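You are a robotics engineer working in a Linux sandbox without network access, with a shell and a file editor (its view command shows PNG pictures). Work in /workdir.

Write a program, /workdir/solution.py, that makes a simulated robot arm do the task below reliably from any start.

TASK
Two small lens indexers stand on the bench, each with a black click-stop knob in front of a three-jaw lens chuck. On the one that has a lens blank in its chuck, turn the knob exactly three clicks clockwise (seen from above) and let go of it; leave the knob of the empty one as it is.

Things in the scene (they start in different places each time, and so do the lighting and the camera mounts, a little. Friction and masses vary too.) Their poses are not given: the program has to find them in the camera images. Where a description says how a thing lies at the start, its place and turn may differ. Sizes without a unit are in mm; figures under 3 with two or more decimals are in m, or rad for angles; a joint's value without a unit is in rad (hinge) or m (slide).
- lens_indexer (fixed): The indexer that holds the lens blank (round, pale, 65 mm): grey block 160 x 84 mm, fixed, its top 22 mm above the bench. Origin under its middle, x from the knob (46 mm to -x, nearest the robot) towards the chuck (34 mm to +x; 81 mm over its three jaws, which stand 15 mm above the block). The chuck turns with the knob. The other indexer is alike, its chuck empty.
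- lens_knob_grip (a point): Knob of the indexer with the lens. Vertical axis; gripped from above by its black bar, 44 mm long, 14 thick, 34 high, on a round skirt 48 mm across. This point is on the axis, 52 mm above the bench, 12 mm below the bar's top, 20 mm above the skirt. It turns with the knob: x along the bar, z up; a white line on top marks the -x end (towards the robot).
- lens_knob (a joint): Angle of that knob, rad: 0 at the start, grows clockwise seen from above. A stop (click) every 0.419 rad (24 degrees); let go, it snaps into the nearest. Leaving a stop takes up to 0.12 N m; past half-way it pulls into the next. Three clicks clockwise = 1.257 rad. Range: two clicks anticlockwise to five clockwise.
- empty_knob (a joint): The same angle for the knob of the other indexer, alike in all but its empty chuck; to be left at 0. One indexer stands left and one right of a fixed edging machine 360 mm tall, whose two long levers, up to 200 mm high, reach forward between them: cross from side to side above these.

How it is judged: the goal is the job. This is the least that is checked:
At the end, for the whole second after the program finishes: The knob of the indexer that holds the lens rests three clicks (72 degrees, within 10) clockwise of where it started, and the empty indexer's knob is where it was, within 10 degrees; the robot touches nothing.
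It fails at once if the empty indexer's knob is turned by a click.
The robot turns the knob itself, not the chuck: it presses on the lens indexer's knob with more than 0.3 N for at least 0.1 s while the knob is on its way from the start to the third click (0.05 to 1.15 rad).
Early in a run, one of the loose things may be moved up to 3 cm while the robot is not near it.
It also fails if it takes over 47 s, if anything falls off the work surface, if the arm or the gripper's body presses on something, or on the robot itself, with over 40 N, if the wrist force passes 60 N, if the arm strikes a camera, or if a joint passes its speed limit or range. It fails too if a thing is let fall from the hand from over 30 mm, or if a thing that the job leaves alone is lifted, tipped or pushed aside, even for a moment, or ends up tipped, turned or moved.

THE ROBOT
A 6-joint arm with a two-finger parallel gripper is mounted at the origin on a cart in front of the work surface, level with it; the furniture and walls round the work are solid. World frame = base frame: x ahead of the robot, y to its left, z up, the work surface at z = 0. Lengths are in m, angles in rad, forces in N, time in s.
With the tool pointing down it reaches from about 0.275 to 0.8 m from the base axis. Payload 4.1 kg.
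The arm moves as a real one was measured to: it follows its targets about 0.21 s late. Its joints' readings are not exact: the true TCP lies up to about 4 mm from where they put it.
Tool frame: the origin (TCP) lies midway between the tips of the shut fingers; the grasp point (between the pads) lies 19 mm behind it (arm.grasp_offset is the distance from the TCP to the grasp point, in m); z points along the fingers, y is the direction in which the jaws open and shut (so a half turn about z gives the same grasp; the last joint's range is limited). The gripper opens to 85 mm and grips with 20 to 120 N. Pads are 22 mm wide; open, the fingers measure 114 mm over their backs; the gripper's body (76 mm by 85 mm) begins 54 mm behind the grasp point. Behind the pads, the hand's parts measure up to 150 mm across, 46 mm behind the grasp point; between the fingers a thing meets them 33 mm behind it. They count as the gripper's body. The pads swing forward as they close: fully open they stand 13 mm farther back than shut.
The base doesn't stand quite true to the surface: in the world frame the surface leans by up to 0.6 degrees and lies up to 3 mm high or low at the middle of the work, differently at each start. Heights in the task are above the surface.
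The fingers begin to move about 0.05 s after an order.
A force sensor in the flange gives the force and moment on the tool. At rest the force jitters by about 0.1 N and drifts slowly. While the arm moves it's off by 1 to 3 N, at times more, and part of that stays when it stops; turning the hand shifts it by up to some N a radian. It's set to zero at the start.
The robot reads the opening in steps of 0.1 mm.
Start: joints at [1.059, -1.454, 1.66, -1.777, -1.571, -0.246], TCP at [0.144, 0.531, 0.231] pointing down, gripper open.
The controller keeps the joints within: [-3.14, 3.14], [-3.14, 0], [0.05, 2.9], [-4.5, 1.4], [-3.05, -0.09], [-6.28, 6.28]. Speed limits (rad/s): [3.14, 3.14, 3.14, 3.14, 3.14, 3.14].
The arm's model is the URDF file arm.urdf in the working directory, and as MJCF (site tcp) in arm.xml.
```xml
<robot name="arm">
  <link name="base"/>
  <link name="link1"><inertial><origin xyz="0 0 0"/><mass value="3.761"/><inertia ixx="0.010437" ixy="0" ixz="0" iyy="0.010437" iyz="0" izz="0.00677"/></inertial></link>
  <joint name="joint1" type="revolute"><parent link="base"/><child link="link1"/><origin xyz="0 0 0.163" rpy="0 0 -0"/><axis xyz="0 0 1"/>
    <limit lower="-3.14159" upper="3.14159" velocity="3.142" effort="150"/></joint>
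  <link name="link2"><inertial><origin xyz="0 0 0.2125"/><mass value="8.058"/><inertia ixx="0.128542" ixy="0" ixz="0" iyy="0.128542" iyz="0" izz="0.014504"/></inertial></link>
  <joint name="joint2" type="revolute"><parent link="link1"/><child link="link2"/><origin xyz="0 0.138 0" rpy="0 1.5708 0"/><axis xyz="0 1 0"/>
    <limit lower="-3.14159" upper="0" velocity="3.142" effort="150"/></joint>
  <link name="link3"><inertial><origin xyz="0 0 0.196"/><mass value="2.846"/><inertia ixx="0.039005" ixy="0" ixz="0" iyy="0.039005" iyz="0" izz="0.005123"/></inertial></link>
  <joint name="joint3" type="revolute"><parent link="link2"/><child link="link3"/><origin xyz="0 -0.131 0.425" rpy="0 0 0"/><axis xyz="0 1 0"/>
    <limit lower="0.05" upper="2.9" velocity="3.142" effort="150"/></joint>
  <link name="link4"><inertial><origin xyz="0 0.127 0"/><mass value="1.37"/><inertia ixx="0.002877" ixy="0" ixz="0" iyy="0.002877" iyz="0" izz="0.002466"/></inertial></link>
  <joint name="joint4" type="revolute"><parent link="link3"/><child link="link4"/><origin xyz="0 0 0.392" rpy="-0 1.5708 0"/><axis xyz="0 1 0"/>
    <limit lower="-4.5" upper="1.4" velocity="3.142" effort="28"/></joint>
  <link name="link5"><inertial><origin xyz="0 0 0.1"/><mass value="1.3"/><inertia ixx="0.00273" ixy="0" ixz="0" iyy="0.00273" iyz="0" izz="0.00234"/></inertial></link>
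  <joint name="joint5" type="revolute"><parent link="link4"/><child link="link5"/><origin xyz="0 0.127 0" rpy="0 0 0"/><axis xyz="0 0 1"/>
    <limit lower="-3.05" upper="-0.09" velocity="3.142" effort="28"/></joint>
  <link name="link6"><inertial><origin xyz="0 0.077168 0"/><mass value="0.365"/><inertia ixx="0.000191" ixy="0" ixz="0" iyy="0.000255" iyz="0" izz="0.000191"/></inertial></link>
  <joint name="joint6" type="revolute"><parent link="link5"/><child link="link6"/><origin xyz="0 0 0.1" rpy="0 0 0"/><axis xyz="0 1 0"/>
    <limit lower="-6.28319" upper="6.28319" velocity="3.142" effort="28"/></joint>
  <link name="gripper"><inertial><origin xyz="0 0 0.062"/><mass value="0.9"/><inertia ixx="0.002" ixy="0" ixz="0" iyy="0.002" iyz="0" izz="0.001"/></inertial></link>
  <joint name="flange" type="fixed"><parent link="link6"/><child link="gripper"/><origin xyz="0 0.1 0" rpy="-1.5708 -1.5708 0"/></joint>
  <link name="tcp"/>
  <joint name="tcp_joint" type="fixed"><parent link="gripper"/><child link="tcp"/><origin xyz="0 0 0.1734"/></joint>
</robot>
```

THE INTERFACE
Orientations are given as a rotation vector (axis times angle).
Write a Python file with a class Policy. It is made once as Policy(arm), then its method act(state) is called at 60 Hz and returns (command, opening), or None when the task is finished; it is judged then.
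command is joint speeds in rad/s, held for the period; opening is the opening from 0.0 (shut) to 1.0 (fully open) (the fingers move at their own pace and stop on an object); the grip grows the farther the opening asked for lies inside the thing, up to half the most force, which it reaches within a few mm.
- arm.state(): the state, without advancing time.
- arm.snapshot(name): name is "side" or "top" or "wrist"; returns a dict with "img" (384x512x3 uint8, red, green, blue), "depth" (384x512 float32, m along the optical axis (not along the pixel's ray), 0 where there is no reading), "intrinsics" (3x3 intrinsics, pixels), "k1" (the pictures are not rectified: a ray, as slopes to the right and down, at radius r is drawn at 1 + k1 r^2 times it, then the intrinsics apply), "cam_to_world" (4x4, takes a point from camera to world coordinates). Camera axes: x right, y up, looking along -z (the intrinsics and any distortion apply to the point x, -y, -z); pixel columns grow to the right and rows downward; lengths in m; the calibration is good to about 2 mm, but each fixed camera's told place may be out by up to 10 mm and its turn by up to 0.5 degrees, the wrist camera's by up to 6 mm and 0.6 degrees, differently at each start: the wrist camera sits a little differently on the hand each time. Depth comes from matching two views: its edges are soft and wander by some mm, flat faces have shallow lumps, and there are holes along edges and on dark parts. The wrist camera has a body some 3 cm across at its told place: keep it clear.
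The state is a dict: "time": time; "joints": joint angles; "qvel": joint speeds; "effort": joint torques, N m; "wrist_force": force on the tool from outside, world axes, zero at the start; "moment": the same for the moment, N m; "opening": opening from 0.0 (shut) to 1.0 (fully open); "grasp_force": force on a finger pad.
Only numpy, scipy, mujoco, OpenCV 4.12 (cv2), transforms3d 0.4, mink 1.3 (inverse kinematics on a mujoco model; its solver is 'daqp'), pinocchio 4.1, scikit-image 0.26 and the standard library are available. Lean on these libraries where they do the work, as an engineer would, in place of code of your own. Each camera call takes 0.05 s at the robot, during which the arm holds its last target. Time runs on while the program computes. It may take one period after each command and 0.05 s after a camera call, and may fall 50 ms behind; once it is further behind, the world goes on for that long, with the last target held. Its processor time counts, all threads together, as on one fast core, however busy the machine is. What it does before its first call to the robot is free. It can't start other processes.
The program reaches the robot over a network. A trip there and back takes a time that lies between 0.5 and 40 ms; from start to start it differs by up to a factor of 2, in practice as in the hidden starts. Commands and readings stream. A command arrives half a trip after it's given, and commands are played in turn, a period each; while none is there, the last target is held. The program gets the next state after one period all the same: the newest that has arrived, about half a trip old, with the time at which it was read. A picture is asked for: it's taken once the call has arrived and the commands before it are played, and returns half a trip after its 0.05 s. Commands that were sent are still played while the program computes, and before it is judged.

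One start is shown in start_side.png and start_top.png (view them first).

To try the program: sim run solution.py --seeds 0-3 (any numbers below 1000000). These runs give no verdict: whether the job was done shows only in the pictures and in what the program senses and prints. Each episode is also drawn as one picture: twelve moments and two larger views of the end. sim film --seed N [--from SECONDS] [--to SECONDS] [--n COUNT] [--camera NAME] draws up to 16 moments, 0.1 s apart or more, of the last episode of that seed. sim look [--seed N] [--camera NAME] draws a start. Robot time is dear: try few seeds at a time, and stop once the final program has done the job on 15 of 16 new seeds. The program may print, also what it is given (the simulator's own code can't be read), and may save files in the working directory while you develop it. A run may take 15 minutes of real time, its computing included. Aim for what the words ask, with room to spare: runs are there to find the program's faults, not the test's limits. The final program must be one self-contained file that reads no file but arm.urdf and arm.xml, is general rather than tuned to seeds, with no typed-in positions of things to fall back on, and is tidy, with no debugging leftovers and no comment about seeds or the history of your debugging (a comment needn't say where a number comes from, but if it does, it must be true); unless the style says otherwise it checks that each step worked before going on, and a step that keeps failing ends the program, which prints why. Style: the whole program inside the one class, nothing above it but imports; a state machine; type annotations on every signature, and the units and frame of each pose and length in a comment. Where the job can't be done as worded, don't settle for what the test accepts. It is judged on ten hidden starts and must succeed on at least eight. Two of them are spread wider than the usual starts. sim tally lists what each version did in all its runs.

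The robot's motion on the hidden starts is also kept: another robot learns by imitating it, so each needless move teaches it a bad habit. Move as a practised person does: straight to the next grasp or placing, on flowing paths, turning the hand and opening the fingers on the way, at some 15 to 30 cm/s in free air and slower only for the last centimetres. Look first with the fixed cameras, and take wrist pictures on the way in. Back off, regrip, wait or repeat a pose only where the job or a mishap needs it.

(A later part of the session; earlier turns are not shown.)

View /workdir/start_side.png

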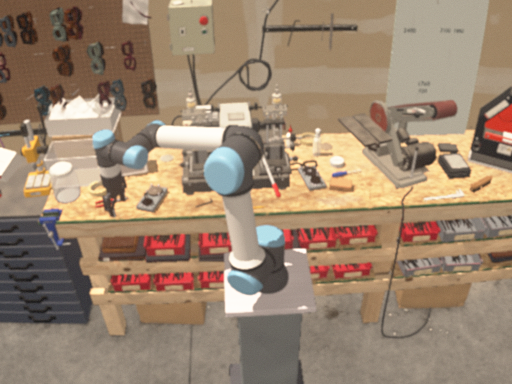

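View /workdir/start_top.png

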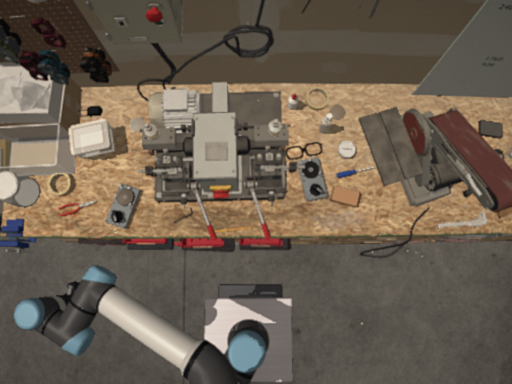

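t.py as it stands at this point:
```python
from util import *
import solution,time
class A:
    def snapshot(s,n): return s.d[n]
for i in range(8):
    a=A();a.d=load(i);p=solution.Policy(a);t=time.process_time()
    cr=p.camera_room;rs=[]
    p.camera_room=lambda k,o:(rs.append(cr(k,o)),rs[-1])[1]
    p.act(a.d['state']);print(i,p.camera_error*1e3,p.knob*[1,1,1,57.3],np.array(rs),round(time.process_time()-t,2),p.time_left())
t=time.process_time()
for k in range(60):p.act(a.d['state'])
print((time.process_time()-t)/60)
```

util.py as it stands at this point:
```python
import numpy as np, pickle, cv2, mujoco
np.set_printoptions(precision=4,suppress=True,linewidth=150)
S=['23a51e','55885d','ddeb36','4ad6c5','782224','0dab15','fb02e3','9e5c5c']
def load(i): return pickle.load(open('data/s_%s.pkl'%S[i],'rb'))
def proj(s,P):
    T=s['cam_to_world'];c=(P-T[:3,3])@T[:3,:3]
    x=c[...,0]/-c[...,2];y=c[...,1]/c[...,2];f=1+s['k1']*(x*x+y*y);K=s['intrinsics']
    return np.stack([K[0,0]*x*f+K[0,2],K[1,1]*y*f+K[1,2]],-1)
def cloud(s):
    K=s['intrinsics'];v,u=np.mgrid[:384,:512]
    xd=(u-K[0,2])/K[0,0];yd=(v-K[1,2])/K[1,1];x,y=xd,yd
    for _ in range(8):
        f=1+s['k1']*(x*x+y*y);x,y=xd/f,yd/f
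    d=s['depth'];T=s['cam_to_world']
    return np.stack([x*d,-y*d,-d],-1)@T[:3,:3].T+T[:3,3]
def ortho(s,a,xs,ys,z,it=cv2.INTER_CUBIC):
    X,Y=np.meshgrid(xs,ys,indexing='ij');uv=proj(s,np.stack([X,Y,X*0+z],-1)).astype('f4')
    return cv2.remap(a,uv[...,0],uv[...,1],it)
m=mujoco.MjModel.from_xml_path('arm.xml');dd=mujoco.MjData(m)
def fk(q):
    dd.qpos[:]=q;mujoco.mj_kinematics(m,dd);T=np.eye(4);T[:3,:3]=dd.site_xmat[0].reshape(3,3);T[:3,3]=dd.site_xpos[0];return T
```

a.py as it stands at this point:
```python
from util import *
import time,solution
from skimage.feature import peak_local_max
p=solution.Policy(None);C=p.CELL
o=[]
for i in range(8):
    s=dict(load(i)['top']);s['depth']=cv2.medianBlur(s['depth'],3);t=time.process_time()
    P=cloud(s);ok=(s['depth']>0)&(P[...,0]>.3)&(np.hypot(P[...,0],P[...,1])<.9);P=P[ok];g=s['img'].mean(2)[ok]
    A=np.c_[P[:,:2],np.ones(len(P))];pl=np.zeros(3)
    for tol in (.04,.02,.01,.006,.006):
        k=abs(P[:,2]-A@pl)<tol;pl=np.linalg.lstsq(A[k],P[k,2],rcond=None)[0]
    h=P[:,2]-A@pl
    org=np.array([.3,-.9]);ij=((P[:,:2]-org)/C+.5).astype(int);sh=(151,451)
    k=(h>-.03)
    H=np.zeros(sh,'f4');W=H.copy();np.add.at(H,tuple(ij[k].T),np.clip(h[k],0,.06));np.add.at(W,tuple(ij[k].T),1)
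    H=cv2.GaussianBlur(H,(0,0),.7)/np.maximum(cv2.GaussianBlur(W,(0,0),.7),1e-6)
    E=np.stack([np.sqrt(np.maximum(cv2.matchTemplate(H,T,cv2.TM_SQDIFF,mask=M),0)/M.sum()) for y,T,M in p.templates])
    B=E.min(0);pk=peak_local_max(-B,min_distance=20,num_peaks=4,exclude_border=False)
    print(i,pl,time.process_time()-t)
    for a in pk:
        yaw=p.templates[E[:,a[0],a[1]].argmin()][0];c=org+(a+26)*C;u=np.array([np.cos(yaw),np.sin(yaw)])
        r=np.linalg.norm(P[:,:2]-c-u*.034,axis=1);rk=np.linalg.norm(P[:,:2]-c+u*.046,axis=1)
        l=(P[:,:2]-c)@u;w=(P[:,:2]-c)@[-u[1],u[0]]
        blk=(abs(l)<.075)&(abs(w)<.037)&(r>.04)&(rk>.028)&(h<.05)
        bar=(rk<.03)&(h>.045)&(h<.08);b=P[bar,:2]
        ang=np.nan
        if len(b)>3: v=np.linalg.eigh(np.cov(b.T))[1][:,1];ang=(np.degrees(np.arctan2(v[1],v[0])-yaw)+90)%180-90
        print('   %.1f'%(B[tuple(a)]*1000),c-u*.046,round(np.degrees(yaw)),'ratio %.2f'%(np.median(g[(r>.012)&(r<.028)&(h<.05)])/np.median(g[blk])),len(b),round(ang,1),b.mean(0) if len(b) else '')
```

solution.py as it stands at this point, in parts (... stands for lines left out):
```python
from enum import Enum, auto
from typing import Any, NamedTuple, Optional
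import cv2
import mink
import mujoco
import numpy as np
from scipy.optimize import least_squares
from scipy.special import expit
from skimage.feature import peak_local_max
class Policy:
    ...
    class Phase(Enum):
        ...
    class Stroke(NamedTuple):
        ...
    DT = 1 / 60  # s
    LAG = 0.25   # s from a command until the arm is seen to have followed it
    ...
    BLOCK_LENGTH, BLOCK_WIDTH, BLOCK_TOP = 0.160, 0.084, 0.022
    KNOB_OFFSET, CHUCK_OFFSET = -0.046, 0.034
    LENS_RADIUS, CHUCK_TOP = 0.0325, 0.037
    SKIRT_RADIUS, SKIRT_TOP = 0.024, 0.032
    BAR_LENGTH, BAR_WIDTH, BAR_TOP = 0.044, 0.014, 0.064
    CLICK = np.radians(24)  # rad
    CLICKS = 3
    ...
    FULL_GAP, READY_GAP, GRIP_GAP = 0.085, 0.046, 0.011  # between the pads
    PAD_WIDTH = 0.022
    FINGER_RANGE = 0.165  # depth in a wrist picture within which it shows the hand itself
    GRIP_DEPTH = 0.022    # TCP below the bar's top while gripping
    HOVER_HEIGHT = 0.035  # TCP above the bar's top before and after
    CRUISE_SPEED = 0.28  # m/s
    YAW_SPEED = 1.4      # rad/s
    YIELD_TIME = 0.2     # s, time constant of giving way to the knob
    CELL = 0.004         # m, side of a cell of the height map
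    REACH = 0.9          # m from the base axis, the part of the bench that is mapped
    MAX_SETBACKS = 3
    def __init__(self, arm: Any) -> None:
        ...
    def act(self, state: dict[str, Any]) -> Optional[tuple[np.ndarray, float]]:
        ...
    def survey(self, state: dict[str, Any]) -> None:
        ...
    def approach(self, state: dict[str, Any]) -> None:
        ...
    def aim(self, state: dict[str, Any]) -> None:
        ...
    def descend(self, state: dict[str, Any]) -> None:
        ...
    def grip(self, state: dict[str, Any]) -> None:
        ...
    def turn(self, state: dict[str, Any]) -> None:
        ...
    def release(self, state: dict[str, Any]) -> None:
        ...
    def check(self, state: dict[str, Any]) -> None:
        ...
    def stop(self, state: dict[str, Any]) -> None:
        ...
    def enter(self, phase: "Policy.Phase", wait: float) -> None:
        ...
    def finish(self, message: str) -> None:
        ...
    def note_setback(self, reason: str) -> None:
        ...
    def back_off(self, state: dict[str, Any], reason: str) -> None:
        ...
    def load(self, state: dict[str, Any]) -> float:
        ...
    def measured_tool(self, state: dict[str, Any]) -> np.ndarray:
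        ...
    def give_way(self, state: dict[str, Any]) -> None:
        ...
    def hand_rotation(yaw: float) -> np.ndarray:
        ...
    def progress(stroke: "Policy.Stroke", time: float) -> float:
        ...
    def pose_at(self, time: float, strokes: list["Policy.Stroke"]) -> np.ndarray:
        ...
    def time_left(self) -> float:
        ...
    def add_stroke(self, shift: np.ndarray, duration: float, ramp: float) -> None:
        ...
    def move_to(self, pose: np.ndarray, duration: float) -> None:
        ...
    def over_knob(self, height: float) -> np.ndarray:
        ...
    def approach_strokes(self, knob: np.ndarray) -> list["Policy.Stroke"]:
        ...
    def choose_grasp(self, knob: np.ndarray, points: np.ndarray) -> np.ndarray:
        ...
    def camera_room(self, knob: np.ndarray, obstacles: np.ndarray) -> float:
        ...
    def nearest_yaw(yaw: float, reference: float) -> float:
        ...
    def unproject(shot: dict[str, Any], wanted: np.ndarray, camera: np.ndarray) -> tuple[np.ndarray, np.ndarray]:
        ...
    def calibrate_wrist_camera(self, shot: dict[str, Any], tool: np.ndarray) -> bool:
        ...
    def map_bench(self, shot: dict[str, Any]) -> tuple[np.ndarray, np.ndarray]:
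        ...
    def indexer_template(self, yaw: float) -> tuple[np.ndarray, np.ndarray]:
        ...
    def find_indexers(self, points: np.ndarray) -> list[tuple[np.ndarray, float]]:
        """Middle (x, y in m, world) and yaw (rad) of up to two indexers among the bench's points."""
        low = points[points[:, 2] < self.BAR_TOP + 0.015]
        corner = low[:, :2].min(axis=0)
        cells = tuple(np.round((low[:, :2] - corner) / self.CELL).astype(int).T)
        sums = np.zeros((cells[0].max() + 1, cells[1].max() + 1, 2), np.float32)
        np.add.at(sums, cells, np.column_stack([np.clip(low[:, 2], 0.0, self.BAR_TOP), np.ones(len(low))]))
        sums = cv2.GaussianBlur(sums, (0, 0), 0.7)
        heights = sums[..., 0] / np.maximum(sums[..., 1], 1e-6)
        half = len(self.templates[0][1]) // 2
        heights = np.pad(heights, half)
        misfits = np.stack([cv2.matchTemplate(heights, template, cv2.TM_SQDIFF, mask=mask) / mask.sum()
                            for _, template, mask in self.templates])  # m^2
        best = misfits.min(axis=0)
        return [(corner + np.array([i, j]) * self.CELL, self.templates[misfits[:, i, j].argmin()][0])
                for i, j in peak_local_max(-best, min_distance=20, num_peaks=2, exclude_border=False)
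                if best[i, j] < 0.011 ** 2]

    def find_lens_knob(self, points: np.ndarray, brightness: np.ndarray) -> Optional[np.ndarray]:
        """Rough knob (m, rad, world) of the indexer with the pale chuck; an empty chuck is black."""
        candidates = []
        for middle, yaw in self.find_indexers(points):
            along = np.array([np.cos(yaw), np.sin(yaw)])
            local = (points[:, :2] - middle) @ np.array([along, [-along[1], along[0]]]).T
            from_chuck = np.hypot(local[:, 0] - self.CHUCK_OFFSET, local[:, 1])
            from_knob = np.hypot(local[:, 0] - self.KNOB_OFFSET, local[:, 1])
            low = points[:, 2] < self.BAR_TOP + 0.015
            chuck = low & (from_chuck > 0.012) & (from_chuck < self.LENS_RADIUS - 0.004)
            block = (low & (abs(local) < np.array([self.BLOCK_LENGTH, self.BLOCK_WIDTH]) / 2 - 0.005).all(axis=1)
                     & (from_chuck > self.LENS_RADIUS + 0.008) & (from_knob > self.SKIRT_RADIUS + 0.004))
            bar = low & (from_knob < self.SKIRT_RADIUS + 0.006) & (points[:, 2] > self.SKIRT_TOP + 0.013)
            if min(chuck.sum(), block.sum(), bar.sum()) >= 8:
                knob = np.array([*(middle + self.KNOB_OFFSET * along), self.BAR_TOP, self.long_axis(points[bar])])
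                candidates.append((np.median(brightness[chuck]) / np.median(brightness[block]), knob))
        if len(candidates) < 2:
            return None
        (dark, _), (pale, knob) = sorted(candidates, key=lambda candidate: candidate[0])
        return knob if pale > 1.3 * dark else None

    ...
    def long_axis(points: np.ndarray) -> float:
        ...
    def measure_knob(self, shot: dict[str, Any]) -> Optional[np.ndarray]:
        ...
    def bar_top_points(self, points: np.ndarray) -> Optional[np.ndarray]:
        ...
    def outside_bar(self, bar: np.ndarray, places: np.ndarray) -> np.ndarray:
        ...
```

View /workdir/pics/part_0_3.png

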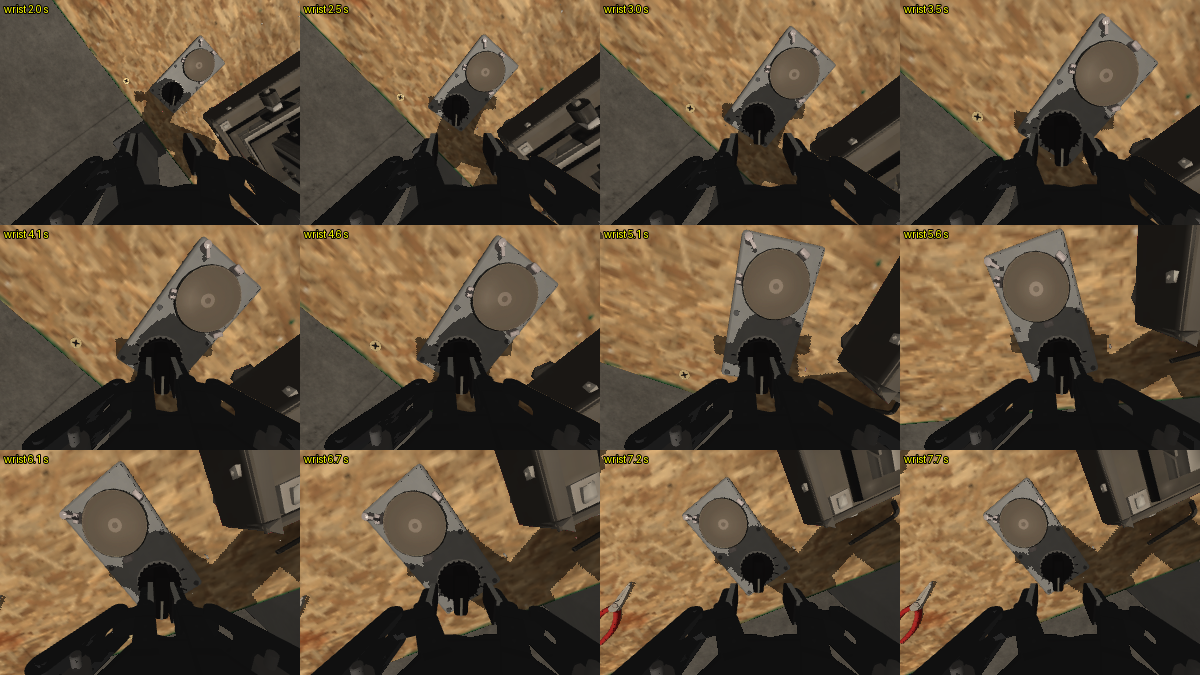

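```bash
cd /workdir; cat > inj1.py <<'E'
_Q=Policy
class Policy(_Q):
    n=0;m=0
    def camera_room(s,k,o):
        s.n+=1;return 0.0 if s.n==1 else _Q.camera_room(s,k,o)
    def add_stroke(s,sh,d,r):
        if s.phase.name=='GRIP' and not s.m: s.m=1;sh=sh*0.62;s.knob[3]+=0.478
        _Q.add_stroke(s,sh,d,r)
E
cat > inj2.py <<'E'
_Q=Policy
class Policy(_Q):
    n=0
    def measure_knob(s,shot):
        s.n+=1;r=_Q.measure_knob(s,shot);u=np.array([-np.sin(r[3]),np.cos(r[3])])
        r[:2]+=u*0.024 if s.n<=2 else u*0.0035+np.array([u[1],-u[0]])*0.0035
        return r
E
cat dev.py inj1.py > dev1.py; cat dev.py inj2.py > dev2.py; sim run dev1.py --seeds 7; sim run dev2.py --seeds 5
```

```text
seed 7: ran (14.18 s, 0.2 s of it while the program computed)
  peaks (forces smoothed over 0.04 s; joint_speed as a share of its limit): {'wrist_N': 4.47, 'joint_speed': 0.52}
  printed:
    Trying again: the knob rests at 48 degrees.
    Done: the knob rests 72.1 degrees clockwise of its start.
    data/r_a35380.pkl camerr [-0.3 -2.5  0. ] top [458. 489.  64. 222.]
    APP [453.5 484.2  68.8 220.7] 15ms | AIM [453.5 483.7  68.9 220.3] 16ms | CHE [452.5 483.7  69.1 172.4] 16ms | AIM [452.6 483.9  69.1 172.4] 16ms | CHE [452.6 484.1  69.1 148.2] 16ms
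seed 7 drawn, picture: /workdir/pics/film_16_7.png
1 run
seed 5: stopped at 3.18 s: the force at the wrist passed 60 N (3.18 s, 0.23 s of it while the program computed)
  peaks (forces smoothed over 0.04 s; joint_speed as a share of its limit): {'wrist_N': 65.11, 'joint_speed': 0.16}
  printed:
    Trying again: the fingers met something on the way down.
seed 5 drawn, picture: /workdir/pics/film_17_5.png
1 run
```

```bash
cd /workdir; sed -i 's/s.n<=2/s.n<=0/' inj2.py; cat dev.py inj2.py > dev2.py; sim run dev2.py --seeds 5; sed -n 1,260p solution.py; awk 'length>120' solution.py
```

```text
seed 5: ran (8.56 s, 0.23 s of it while the program computed)
  peaks (forces smoothed over 0.04 s; joint_speed as a share of its limit): {'wrist_N': 33.45, 'joint_speed': 0.31}
  printed:
    Done: the knob rests 72.8 degrees clockwise of its start.
    data/r_1f9252.pkl camerr [3.8 0.8 0. ] top [451. 500.  64.  20.]
    APP [447.1 497.2  62.4  21.4] 13ms | AIM [447.2 497.3  63.   22.2] 16ms | CHE [448.  496.5  63.2 -50.5] 20ms
seed 5 drawn, picture: /workdir/pics/film_18_5.png
1 run
from enum import Enum, auto
from typing import Any, NamedTuple, Optional

import cv2
import mink
import mujoco
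import numpy as np
from scipy.optimize import least_squares
from scipy.special import expit
from skimage.feature import peak_local_max


class Policy:
    """Turns the knob of the indexer that holds the lens three clicks clockwise.

    Units: m, rad, s, N. Frames: "world" is the robot's base frame, "tool" has its origin at
    the TCP. The hand always points down, so a pose is (x, y, z, yaw) of the TCP in the world,
    yaw being the heading of the tool's x axis, anticlockwise seen from above. A "knob" is
    (x, y, z, yaw) of the middle of the bar's top in the world, yaw along the bar (either way).
    The target pose is a sum of smooth, overlapping strokes, so corrections blend into the motion.
    """

    class Phase(Enum):
        SURVEY = auto()
        APPROACH = auto()
        AIM = auto()
        DESCEND = auto()
        GRIP = auto()
        TURN = auto()
        RELEASE = auto()
        CHECK = auto()
        STOP = auto()
        FINISHED = auto()

    class Stroke(NamedTuple):
        shift: np.ndarray  # change of pose (m, m, m, rad), world
        start: float       # s, on the command clock
        duration: float    # s
        ramp: float        # s spent speeding up, and again slowing down

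    DT = 1 / 60  # s
    LAG = 0.25   # s from a command until the arm is seen to have followed it

    # The indexer, m. Offsets are along its own x axis, heights above the bench.
    BLOCK_LENGTH, BLOCK_WIDTH, BLOCK_TOP = 0.160, 0.084, 0.022
    KNOB_OFFSET, CHUCK_OFFSET = -0.046, 0.034
    LENS_RADIUS, CHUCK_TOP = 0.0325, 0.037
    SKIRT_RADIUS, SKIRT_TOP = 0.024, 0.032
    BAR_LENGTH, BAR_WIDTH, BAR_TOP = 0.044, 0.014, 0.064
    CLICK = np.radians(24)  # rad
    CLICKS = 3

    # The hand, m, along the tool's axes.
    FULL_GAP, READY_GAP, GRIP_GAP = 0.085, 0.046, 0.011  # between the pads
    PAD_WIDTH = 0.022
    FINGER_RANGE = 0.165  # depth in a wrist picture within which it shows the hand itself
    GRIP_DEPTH = 0.022    # TCP below the bar's top while gripping
    HOVER_HEIGHT = 0.035  # TCP above the bar's top before and after

    CRUISE_SPEED = 0.28  # m/s
    YAW_SPEED = 1.4      # rad/s
    YIELD_TIME = 0.2     # s, time constant of giving way to the knob
    CELL = 0.004         # m, side of a cell of the height map
    REACH = 0.9          # m from the base axis, the part of the bench that is mapped
    MAX_SETBACKS = 3

    def __init__(self, arm: Any) -> None:
        self.arm = arm
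        self.model = mujoco.MjModel.from_xml_path("arm.xml")
        self.commanded = mink.Configuration(self.model)
        self.measured = mink.Configuration(self.model)
        self.task = mink.FrameTask("tcp", "site", position_cost=1.0, orientation_cost=0.3)
        self.limits = [mink.ConfigurationLimit(self.model),
                       mink.VelocityLimit(self.model, {f"joint{i}": 2.6 for i in range(1, 7)})]
        self.templates = [(yaw, *self.indexer_template(yaw)) for yaw in np.radians(np.arange(-90, 90, 5))]
        self.handlers = {
            self.Phase.SURVEY: self.survey, self.Phase.APPROACH: self.approach, self.Phase.AIM: self.aim,
            self.Phase.DESCEND: self.descend, self.Phase.GRIP: self.grip, self.Phase.TURN: self.turn,
            self.Phase.RELEASE: self.release, self.Phase.CHECK: self.check, self.Phase.STOP: self.stop}

        self.phase = self.Phase.SURVEY
        self.clock = 0.0                   # s of commands sent
        self.due = 0.0                     # s on the clock, when the phase takes its next step
        self.setbacks = 0
        self.origin = np.zeros(4)          # pose to which the strokes are added
        self.strokes: list[Policy.Stroke] = []
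        self.gap = self.FULL_GAP           # m asked for between the pads
        self.camera_in_tool = np.eye(4)    # the wrist camera's told pose, tool frame, m
        self.camera_error = np.zeros(3)    # m, tool frame: where it sees a point minus where that is
        self.knob = np.zeros(4)            # latest estimate; its yaw is the one the hand takes
        self.final_yaw: Optional[float] = None  # rad, world: the bar's yaw when the job is done
        self.force_zero = np.zeros(3)      # N, world: the sensor's reading in free air

    def act(self, state: dict[str, Any]) -> Optional[tuple[np.ndarray, float]]:
        """One period: joint speeds (rad/s) and the opening (0 to 1), or None at the end."""
        self.handlers[self.phase](state)
        if self.phase is self.Phase.FINISHED:
            return None
        if self.phase is self.Phase.SURVEY:
            return np.zeros(6), 1.0
        self.clock += self.DT
        pose = self.pose_at(self.clock, self.strokes)
        self.task.set_target(mink.SE3.from_rotation_and_translation(
            mink.SO3.from_matrix(self.hand_rotation(pose[3])), pose[:3]))
        speeds = mink.solve_ik(self.commanded, [self.task], self.DT, "daqp", 1e-8, limits=self.limits)
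        self.commanded.integrate_inplace(speeds, self.DT)
        return speeds, self.gap / self.FULL_GAP

    # ---------------------------------------------------------------- phases

    def survey(self, state: dict[str, Any]) -> None:
        """Find the knob with the top camera, calibrate the wrist camera, and set off."""
        self.commanded.update(state["joints"])
        tool = self.measured_tool(state)
        self.origin = np.append(tool[:3, 3], np.arctan2(tool[1, 0], tool[0, 0]))
        if not self.calibrate_wrist_camera(self.arm.snapshot("wrist"), tool):
            self.note_setback("the wrist camera does not show the finger pads")
            return
        points, brightness = self.map_bench(self.arm.snapshot("top"))
        knob = self.find_lens_knob(points, brightness)
        if knob is None:
            self.note_setback("the top camera does not show one indexer with a lens and one without")
            return
        self.knob = self.choose_grasp(knob, points)
        self.strokes = self.approach_strokes(self.knob)
        self.gap = self.READY_GAP
        self.enter(self.Phase.APPROACH, self.time_left() - 0.9)

    def approach(self, state: dict[str, Any]) -> None:
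        """Take a first wrist picture on the way in and bend the path towards the knob."""
        if self.clock < self.due:
            return
        seen = self.measure_knob(self.arm.snapshot("wrist"))
        if seen is not None:
            self.knob = seen
            self.move_to(self.over_knob(self.HOVER_HEIGHT), 0.6)
        self.enter(self.Phase.AIM, self.time_left() - 0.42)

    def aim(self, state: dict[str, Any]) -> None:
        """Measure the knob from close by and, if the fingers will clear the bar, go on down."""
        if self.clock < self.due:
            return
        seen = self.measure_knob(self.arm.snapshot("wrist"))
        if seen is None:
            self.due = self.clock + self.LAG
            self.note_setback("the wrist camera does not show the knob")
            return
        miss = np.linalg.norm(seen[:2] - self.knob[:2])
        self.knob = seen
        self.move_to(self.over_knob(self.HOVER_HEIGHT), max(0.45, 20 * miss))
        if miss > 0.012:
            self.due = self.clock + self.time_left()
            self.note_setback("the hand is not over the knob")
            return
        if self.final_yaw is None:
            self.final_yaw = seen[3] - self.CLICKS * self.CLICK
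        self.force_zero = state["wrist_force"]
        self.move_to(self.over_knob(-self.GRIP_DEPTH), 1.0)
        self.enter(self.Phase.DESCEND, self.time_left() + 0.1)

    def descend(self, state: dict[str, Any]) -> None:
        """Lower the open fingers round the bar, watching for a bump."""
        if self.load(state) > 15.0:
            self.back_off(state, "the fingers met something on the way down")
        elif self.clock >= self.due:
            self.force_zero = state["wrist_force"]
            self.enter(self.Phase.GRIP, 1.5)

    def grip(self, state: dict[str, Any]) -> None:
        """Close on the bar, the last millimetres gently, and start the turn once it is held."""
        if self.gap < self.BAR_WIDTH + 0.004:
            self.give_way(state)
        speed = 0.10 if self.gap > self.BAR_WIDTH + 0.008 else 0.03  # m/s
        self.gap = max(self.GRIP_GAP, self.gap - speed * self.DT)
        on_bar = abs(state["opening"] * self.FULL_GAP - self.BAR_WIDTH) < 0.004
        if self.load(state) > 35.0:
            self.back_off(state, "the grip pushes the knob sideways")
        elif self.gap == self.GRIP_GAP and on_bar and state["grasp_force"] > 8.0:
            angle = self.final_yaw - self.knob[3]
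            self.knob[3] = self.final_yaw
            self.add_stroke(np.array([0.0, 0.0, 0.0, angle]), 0.5 + abs(angle) / 1.0, 0.5)
            self.enter(self.Phase.TURN, self.time_left() + self.LAG)
        elif self.clock >= self.due:
            self.back_off(state, "the fingers did not get hold of the bar")

    def turn(self, state: dict[str, Any]) -> None:
        """Turn the hand about the knob's axis."""
        self.give_way(state)
        if self.load(state) > 35.0:
            self.back_off(state, "the knob pushes the hand aside while it turns")
        elif self.clock >= self.due:
            self.gap = self.READY_GAP
            self.enter(self.Phase.RELEASE, 1.5)

    def release(self, state: dict[str, Any]) -> None:
        """Lift the hand as soon as the pads are clear of the bar."""
        if state["opening"] * self.FULL_GAP > self.BAR_WIDTH + 0.008:
            self.move_to(self.over_knob(self.HOVER_HEIGHT), 0.7)
            self.enter(self.Phase.CHECK, self.time_left() + self.LAG)
        elif self.clock >= self.due:
            self.finish("Giving up: the fingers do not open.")

    def check(self, state: dict[str, Any]) -> None:
        """See where the bar has come to rest; go down again if that is the wrong stop."""
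        if self.clock < self.due:
            return
        seen = self.measure_knob(self.arm.snapshot("wrist"))
        if seen is None:
            self.due = self.clock + self.LAG
            self.note_setback("the wrist camera does not show the knob after the turn")
            return
        turned = self.final_yaw + self.CLICKS * self.CLICK - seen[3]
        if round(turned / self.CLICK) == self.CLICKS:
            self.finish(f"Done: the knob rests {np.degrees(turned):.1f} degrees clockwise of its start.")
            return
        self.knob = seen
        self.move_to(self.over_knob(self.HOVER_HEIGHT), 0.8)
        self.enter(self.Phase.AIM, self.time_left())
        self.note_setback(f"the knob rests at {np.degrees(turned):.0f} degrees")

    def stop(self, state: dict[str, Any]) -> None:
        """Let any motion that is under way run out."""
        if self.clock >= self.due:
            self.phase = self.Phase.FINISHED

    def enter(self, phase: "Policy.Phase", wait: float) -> None:
        """Change phase; its next step (or its time-out) is due after wait, s."""
        self.phase, self.due = phase, self.clock + wait

    def finish(self, message: str) -> None:
        """Print the outcome and end the program once the arm is at rest."""
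        print(message)
        self.enter(self.Phase.STOP, self.time_left() + self.LAG)

    def note_setback(self, reason: str) -> None:
        """Count a failed step; one too many ends the program."""
        self.setbacks += 1
        if self.setbacks > self.MAX_SETBACKS:
            self.finish(f"Giving up: {reason}.")
        else:
            print(f"Trying again: {reason}.")

    def back_off(self, state: dict[str, Any], reason: str) -> None:
        """Let go, rise above the bar and aim afresh."""
        tool = self.measured_tool(state)
        self.knob[3] = self.nearest_yaw(np.arctan2(tool[1, 0], tool[0, 0]), self.knob[3])
        self.origin, self.strokes = np.append(tool[:3, 3], self.knob[3]), []
        self.gap = self.READY_GAP
        self.move_to(self.over_knob(self.HOVER_HEIGHT), 0.8)
        self.enter(self.Phase.AIM, self.time_left() + self.LAG)
        self.note_setback(reason)

    def load(self, state: dict[str, Any]) -> float:
        """Size of the outside force on the hand, N."""
        return float(np.linalg.norm(state["wrist_force"] - self.force_zero))

    # ---------------------------------------------------------------- motion

    def measured_tool(self, state: dict[str, Any]) -> np.ndarray:
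        """The tool's pose (4x4, m, world) by the joint readings."""
```

```bash
cd /workdir; python - <<'E'
s=open('solution.py').read()
def R(a,b):
    global s
    assert s.count(a)==1,a
    s=s.replace(a,b)
R("abs(angle) / 1.0","abs(angle) / self.TURN_SPEED")
R("    YAW_SPEED = 1.4      # rad/s\n","    YAW_SPEED = 1.4      # rad/s, of the hand in free air\n    TURN_SPEED = 1.0     # rad/s, of the knob\n")
R("num_peaks=2","num_peaks=4")
R("0.011 ** 2","0.014 ** 2")
R("of up to two indexers among the bench's points.","of what has an indexer's shape, best fit first.")
R("sorted(candidates, key","sorted(candidates[:2], key")
R("# latest estimate; its yaw","# latest estimate (m, rad, world); its yaw")
R("# pose to which the strokes are added","# pose (m, rad, world) to which the strokes are added")
open('solution.py','w').write(s)
E
OMP_NUM_THREADS=1 python t.py; sim run solution.py --seeds 100-107
```

```text
0 [-3.2905  1.3644  0.    ] [ 0.4913 -0.296   0.064  10.1575] [0.0826 0.1504] 0.23 4.385078154687356
1 [-2.2182 -4.6705  0.    ] [ 0.4384  0.3933  0.064  77.0456] [0.0735 0.1119] 0.23 2.341988438200168
2 [-4.7296  0.0344  0.    ] [ 0.4609 -0.2292  0.064  45.1806] [0.0656 0.1519] 0.23 4.123031751127623
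3 [ 0.1321 -0.406   0.    ] [ 0.4723  0.4112  0.064  45.5746] [0.0569 0.1263] 0.23 2.4297223762273816
4 [ 1.1608 -0.6065  0.    ] [ 0.4872 -0.2815  0.064  17.6188] [0.0745 0.1496] 0.24 4.331613846290947
5 [3.7325 0.685  0.    ] [ 0.4525  0.4981  0.064  17.3868] [0.117  0.1999] 0.23 2.2895668573436456
6 [-0.3509  1.1614  0.    ] [ 0.4561 -0.273   0.064  19.3332] [0.0851 0.1588] 0.25 4.261680939735039
7 [-0.1777 -2.4735  0.    ] [ 0.4565  0.4863  0.064  47.0882] [0.1281 0.1649] 0.25 2.3089977522244363
8.71989000000036e-05
seed 100: ran (10.7 s, 0.2 s of it while the program computed)
  peaks (forces smoothed over 0.04 s; joint_speed as a share of its limit): {'wrist_N': 6.89, 'joint_speed': 0.32}
  printed:
    Done: the knob rests 71.7 degrees clockwise of its start.
seed 101: ran (8.63 s, 0.22 s of it while the program computed)
  peaks (forces smoothed over 0.04 s; joint_speed as a share of its limit): {'wrist_N': 4.58, 'joint_speed': 0.32}
  printed:
    Done: the knob rests 73.5 degrees clockwise of its start.
seed 102: ran (10.52 s, 0.21 s of it while the program computed)
  peaks (forces smoothed over 0.04 s; joint_speed as a share of its limit): {'wrist_N': 9.27, 'joint_speed': 0.32}
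  printed:
    Done: the knob rests 72.6 degrees clockwise of its start.
seed 103: ran (8.86 s, 0.22 s of it while the program computed)
  peaks (forces smoothed over 0.04 s; joint_speed as a share of its limit): {'wrist_N': 3.61, 'joint_speed': 0.32}
  printed:
    Done: the knob rests 71.1 degrees clockwise of its start.
seed 104: ran (10.55 s, 0.23 s of it while the program computed)
  peaks (forces smoothed over 0.04 s; joint_speed as a share of its limit): {'wrist_N': 7.99, 'joint_speed': 0.32}
  printed:
    Done: the knob rests 71.3 degrees clockwise of its start.
seed 105: ran (10.55 s, 0.23 s of it while the program computed)
  peaks (forces smoothed over 0.04 s; joint_speed as a share of its limit): {'wrist_N': 4.54, 'joint_speed': 0.32}
  printed:
    Done: the knob rests 70.8 degrees clockwise of its start.
seed 106: ran (9.27 s, 0.22 s of it while the program computed)
  peaks (forces smoothed over 0.04 s; joint_speed as a share of its limit): {'wrist_N': 9.44, 'joint_speed': 0.54}
  printed:
    Done: the knob rests 71.9 degrees clockwise of its start.
seed 107: ran (11.06 s, 0.23 s of it while the program computed)
  peaks (forces smoothed over 0.04 s; joint_speed as a share of its limit): {'wrist_N': 11.85, 'joint_speed': 0.32}
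  printed:
    Done: the knob rests 71.3 degrees clockwise of its start.
seed 100 drawn, picture: /workdir/pics/film_26_100.png
seed 101 drawn, picture: /workdir/pics/film_26_101.png
seed 102 drawn, picture: /workdir/pics/film_26_102.png
seed 103 drawn, picture: /workdir/pics/film_26_103.png
seed 104 drawn, picture: /workdir/pics/film_26_104.png
seed 105 drawn, picture: /workdir/pics/film_26_105.png
seed 106 drawn, picture: /workdir/pics/film_26_106.png
seed 107 drawn, picture: /workdir/pics/film_26_107.png
8 run
```

```bash
cd /workdir; sim run solution.py --seeds 108-115 | grep -v drawn; python - <<'E'
import cv2,glob,numpy as np
for name,rng in (('a',range(100,108)),('b',range(108,116))):
    t=[]
    for s in rng:
        im=cv2.imread(glob.glob(f'pics/film_*_{s}.png')[0])[675:]
        x=np.hstack([im[20:330,130:470],cv2.resize(im[110:330,700:1080],(535,310))]);x=(255*(x/255)**.75).astype('u1');cv2.putText(x,str(s),(5,25),0,.8,(0,255,255),2);t.append(x)
    cv2.imwrite(f'pics/{name}.png',np.vstack([np.hstack(t[i:i+2]) for i in range(0,8,2)]))
E
sim tally
```

View /workdir/pics/a.png

View /workdir/pics/b.png

```text
seed 108: ran (10.33 s, 0.23 s of it while the program computed)
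  peaks (forces smoothed over 0.04 s; joint_speed as a share of its limit): {'wrist_N': 6.01, 'joint_speed': 0.32}
  printed:
    Done: the knob rests 73.7 degrees clockwise of its start.
seed 109: ran (8.58 s, 0.23 s of it while the program computed)
  peaks (forces smoothed over 0.04 s; joint_speed as a share of its limit): {'wrist_N': 11.18, 'joint_speed': 0.32}
  printed:
    Done: the knob rests 71.8 degrees clockwise of its start.
seed 110: ran (8.39 s, 0.23 s of it while the program computed)
  peaks (forces smoothed over 0.04 s; joint_speed as a share of its limit): {'wrist_N': 10.03, 'joint_speed': 0.32}
  printed:
    Done: the knob rests 71.8 degrees clockwise of its start.
seed 111: ran (10.71 s, 0.23 s of it while the program computed)
  peaks (forces smoothed over 0.04 s; joint_speed as a share of its limit): {'wrist_N': 10.22, 'joint_speed': 0.32}
  printed:
    Done: the knob rests 71.2 degrees clockwise of its start.
seed 112: ran (10.42 s, 0.21 s of it while the program computed)
  peaks (forces smoothed over 0.04 s; joint_speed as a share of its limit): {'wrist_N': 7.89, 'joint_speed': 0.32}
  printed:
    Done: the knob rests 72.7 degrees clockwise of its start.
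seed 113: ran (10.52 s, 0.21 s of it while the program computed)
  peaks (forces smoothed over 0.04 s; joint_speed as a share of its limit): {'wrist_N': 16.83, 'joint_speed': 0.32}
  printed:
    Done: the knob rests 71.6 degrees clockwise of its start.
seed 114: ran (8.57 s, 0.23 s of it while the program computed)
  peaks (forces smoothed over 0.04 s; joint_speed as a share of its limit): {'wrist_N': 7.8, 'joint_speed': 0.32}
  printed:
    Done: the knob rests 72.2 degrees clockwise of its start.
seed 115: ran (9.37 s, 0.22 s of it while the program computed)
  peaks (forces smoothed over 0.04 s; joint_speed as a share of its limit): {'wrist_N': 9.36, 'joint_speed': 0.54}
  printed:
    Done: the knob rests 71.9 degrees clockwise of its start.
8 run
version 1, grab.py: 8 runs, on seeds 0-7; peak wrist force 0 N, highest fall 0 mm, largest shift of a thing to be left alone 0 mm
version 2, dev.py: 3 runs, on seeds 0-2; peak wrist force 24 N, highest fall 0 mm, largest shift of a thing to be left alone 0 mm
version 3, dev.py: 4 runs, on seeds 2-5; peak wrist force 10 N, highest fall 0 mm, largest shift of a thing to be left alone 0 mm
version 4, dev1.py: 1 runs, on seeds 7; peak wrist force 4 N, highest fall 0 mm, largest shift of a thing to be left alone 0 mm
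version 5, dev2.py: 1 runs, on seeds 5; peak wrist force 65 N, highest fall 0 mm, largest shift of a thing to be left alone 0 mm
version 6, dev2.py: 1 runs, on seeds 5; peak wrist force 34 N, highest fall 0 mm, largest shift of a thing to be left alone 0 mm
version 7, solution.py as it stands: 16 runs, on seeds 100-115; peak wrist force 17 N, highest fall 0 mm, largest shift of a thing to be left alone 0 mm
```

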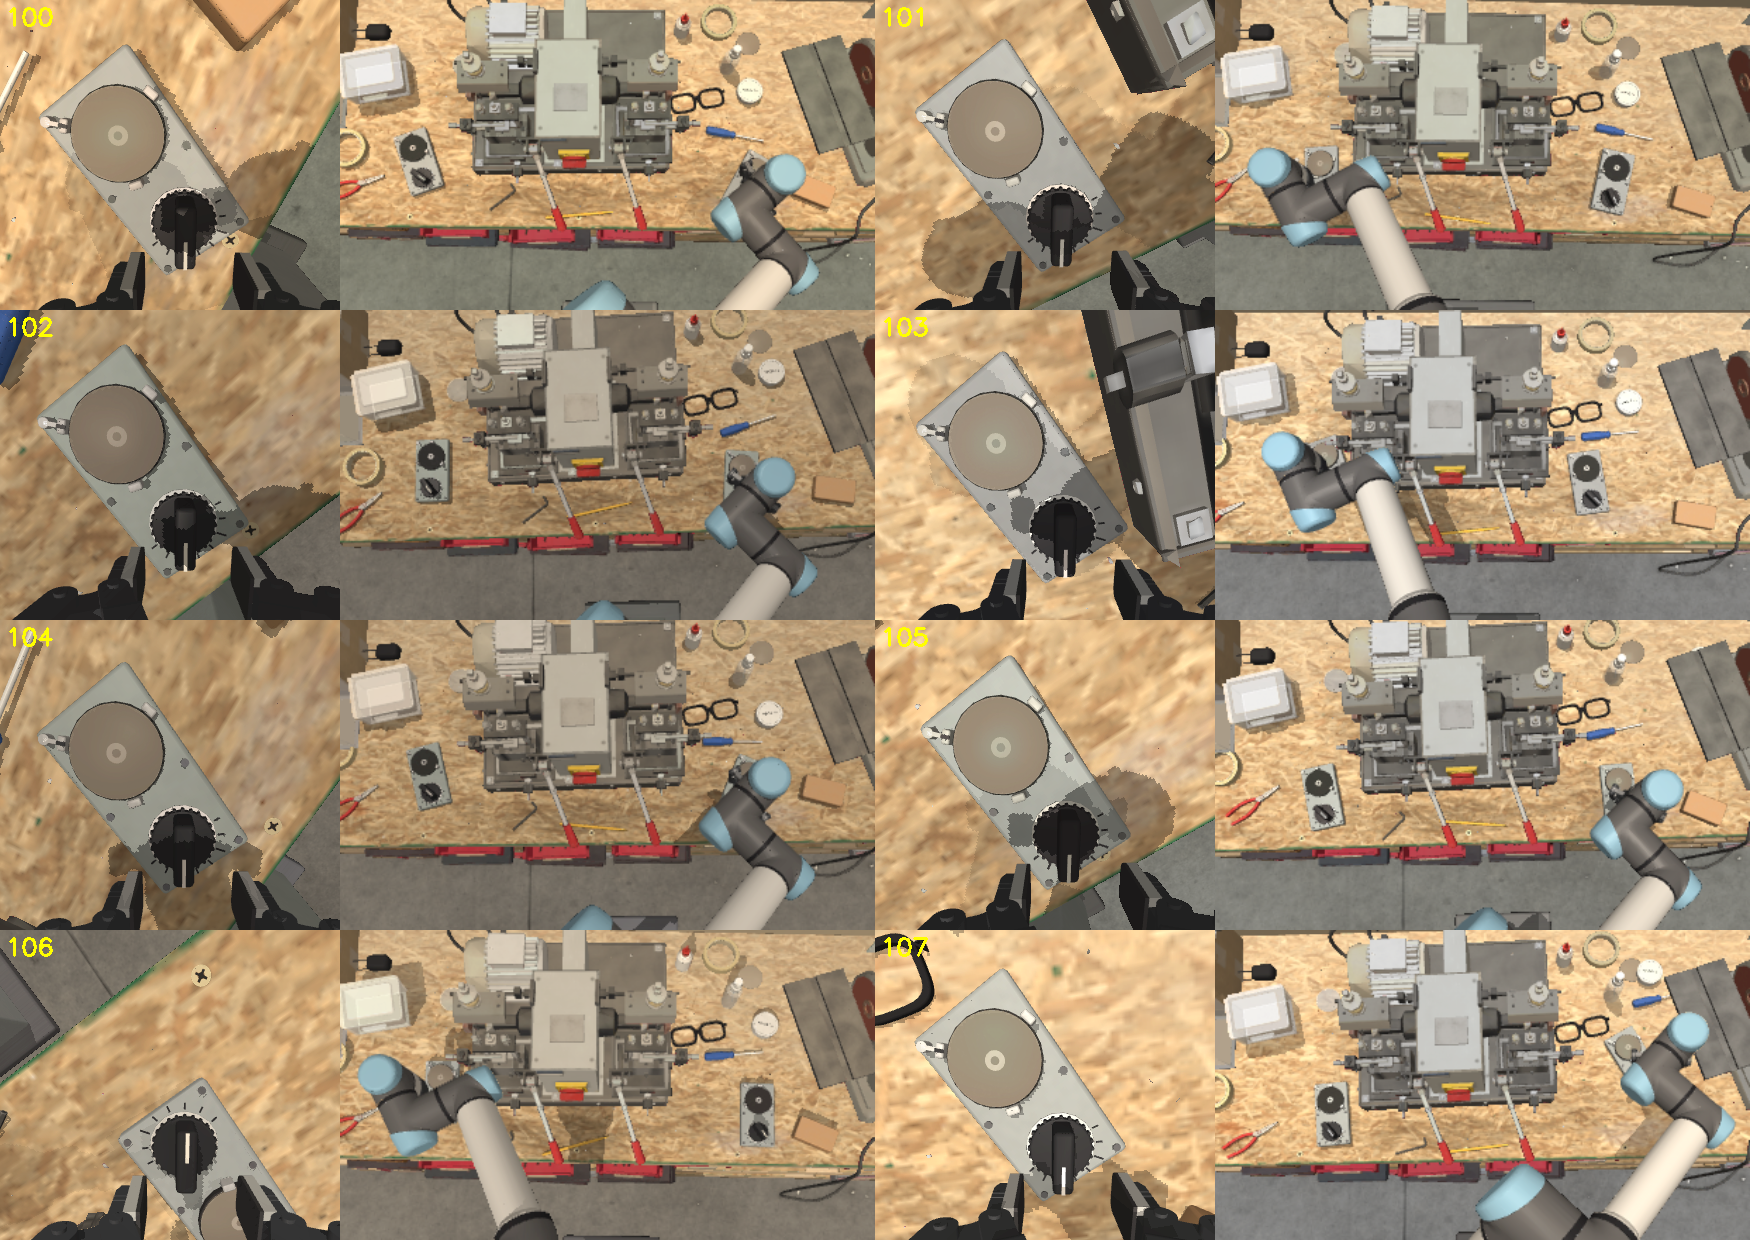

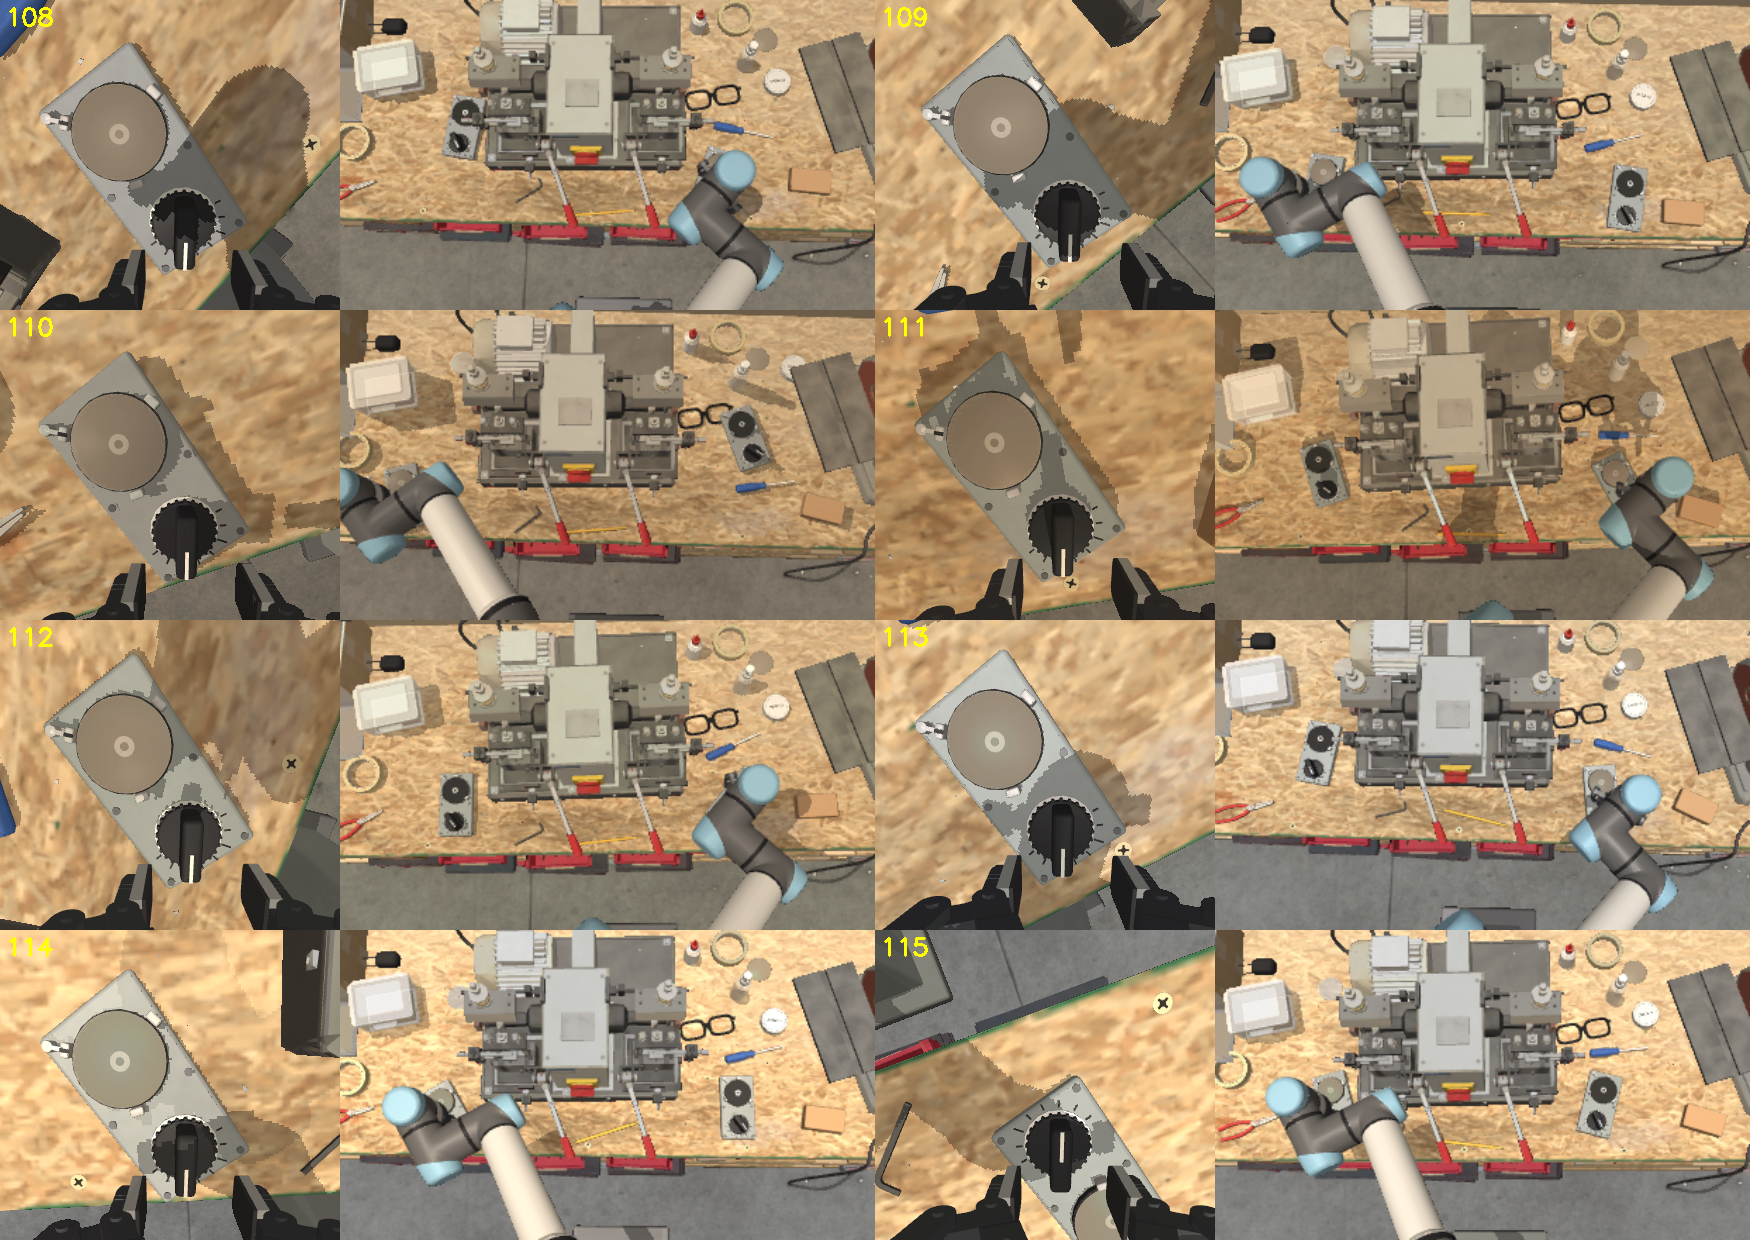

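```bash
cd /workdir; cat > c.py <<'E'
from util import *
import solution
class A:
    def snapshot(s,n): return s.d[n]
a=A();a.d=load(6);p=solution.Policy(a);p.act(a.d['state']);p.clock=0
p.commanded.update(a.d['state']['joints']);pts,_=p.map_bench(a.d['top']);ob=pts[pts[:,2]>.08]
# spheres in the tool frame: centre, radius
H=[((0,.025,-.015),.016),((0,-.025,-.015),.016),((0,.04,-.07),.025),((0,-.04,-.07),.025),((0,0,-.12),.045),((0,0,-.18),.045),((.072,-.011,-.143),.022)]
import mink
for kn in [(.5,-.22),(.55,-.24),(.6,-.33),(.6,-.27),(.64,-.3),(.54,.42),(.58,.46),(.6,.5)]:
  for yaw in (0,40,80):
    k=p.choose_grasp(np.array([*kn,.064,np.radians(yaw)]),pts);st=p.approach_strokes(k)
    poses=[p.pose_at(t,st) for t in np.linspace(0,max(s.start+s.duration for s in st),70)]+[k+[0,0,-.022,-x] for x in np.linspace(0,1.26,6)]
    best=np.full(len(H)+2,9.);cf=mink.Configuration(p.model,a.d['state']['joints'])
    for q in poses:
        R=p.hand_rotation(q[3]);p.task.set_target(mink.SE3.from_rotation_and_translation(mink.SO3.from_matrix(R),q[:3]))
        for _ in range(3): cf.integrate_inplace(mink.solve_ik(cf,[p.task],1,'daqp',1e-8),1)
        x4=cf.data.xpos[4];y4=cf.data.xmat[4].reshape(3,3)[:,1]
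        S_=[(q[:3]+R@c,r) for c,r in H]+[(x4-y4*.02,.045),(x4+y4*.06,.045)]
        for j,(c,r) in enumerate(S_):
            o=c-ob;o[:,2]=np.maximum(o[:,2],0);best[j]=min(best[j],np.linalg.norm(o,axis=1).min()-r)
    print(kn,yaw,round(np.degrees(k[3])),np.round(best*1e3))
E
OMP_NUM_THREADS=1 python c.py
```

```text
(0.5, -0.22) 0 180 [ 43.  86.  22.  86.  48.  48.  71. 232. 167.]
(0.5, -0.22) 40 220 [ 43.  70.  22.  60.  48.  48. 109. 232. 167.]
(0.5, -0.22) 80 -100 [ 48.  53.  31.  35.  48.  48.  83. 232. 167.]
(0.55, -0.24) 0 180 [ 20.  54.  -3.  69.  16.  16.  35. 192. 131.]
(0.55, -0.24) 40 220 [ 21.  38.  -3.  52.  16.  16.  81. 192. 131.]
(0.55, -0.24) 80 -100 [ 32.  19.  19.  21.  16.  16.  58. 192. 131.]
(0.6, -0.33) 0 180 [ 23.  56.  29.  37.  45.  55.  54. 114. 128.]
(0.6, -0.33) 40 220 [ 36.  44.  50.  35.  45.  55.  43. 114. 128.]
(0.6, -0.33) 80 80 [ 20.  59.  27.  69.  45.  55.  42. 114. 128.]
(0.6, -0.27) 0 180 [ -2.  30.   8.  56.  23.  32.   2. 140. 108.]
(0.6, -0.27) 40 220 [ 14.  17.   9.  42.  23.  32.  52. 140. 108.]
(0.6, -0.27) 80 -100 [ 33.  -5.  10.  -4.  23.  32.  39. 140. 108.]
(0.64, -0.3) 0 180 [-15.  15. -11.  46.  10.  36.  21. 100. 102.]
(0.64, -0.3) 40 220 [ -4.   4.   9.  35.  10.  36.  57. 100. 102.]
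(0.64, -0.3) 80 -100 [ 20. -14.  45. -19.  10.  36.  21. 100. 102.]
(0.54, 0.42) 0 180 [ 51.  43.  44.  22.  33.  35. 100.   9.  51.]
(0.54, 0.42) 40 220 [68. 34. 69. 10. 33. 35. 60.  9. 51.]
(0.54, 0.42) 80 80 [34. 77. 11. 78. 33. 35. 69.  9. 51.]
(0.58, 0.46) 0 0 [ 52.  82.  32.  82.  54.  67.  34. -35.  41.]
(0.58, 0.46) 40 40 [ 51.  96.  31.  93.  54.  67.  76. -35.  41.]
(0.58, 0.46) 80 80 [ 51.  88.  31.  89.  54.  67. 101. -35.  41.]
(0.6, 0.5) 0 0 [ 90.  73.  68.  54.  92. 109.  72.  -3.  48.]
(0.6, 0.5) 40 40 [ 90.  80.  68.  63.  92. 109.  84.  -3.  48.]
(0.6, 0.5) 80 80 [ 76.  92.  60.  84.  92. 109.  84.  -3.  48.]
```

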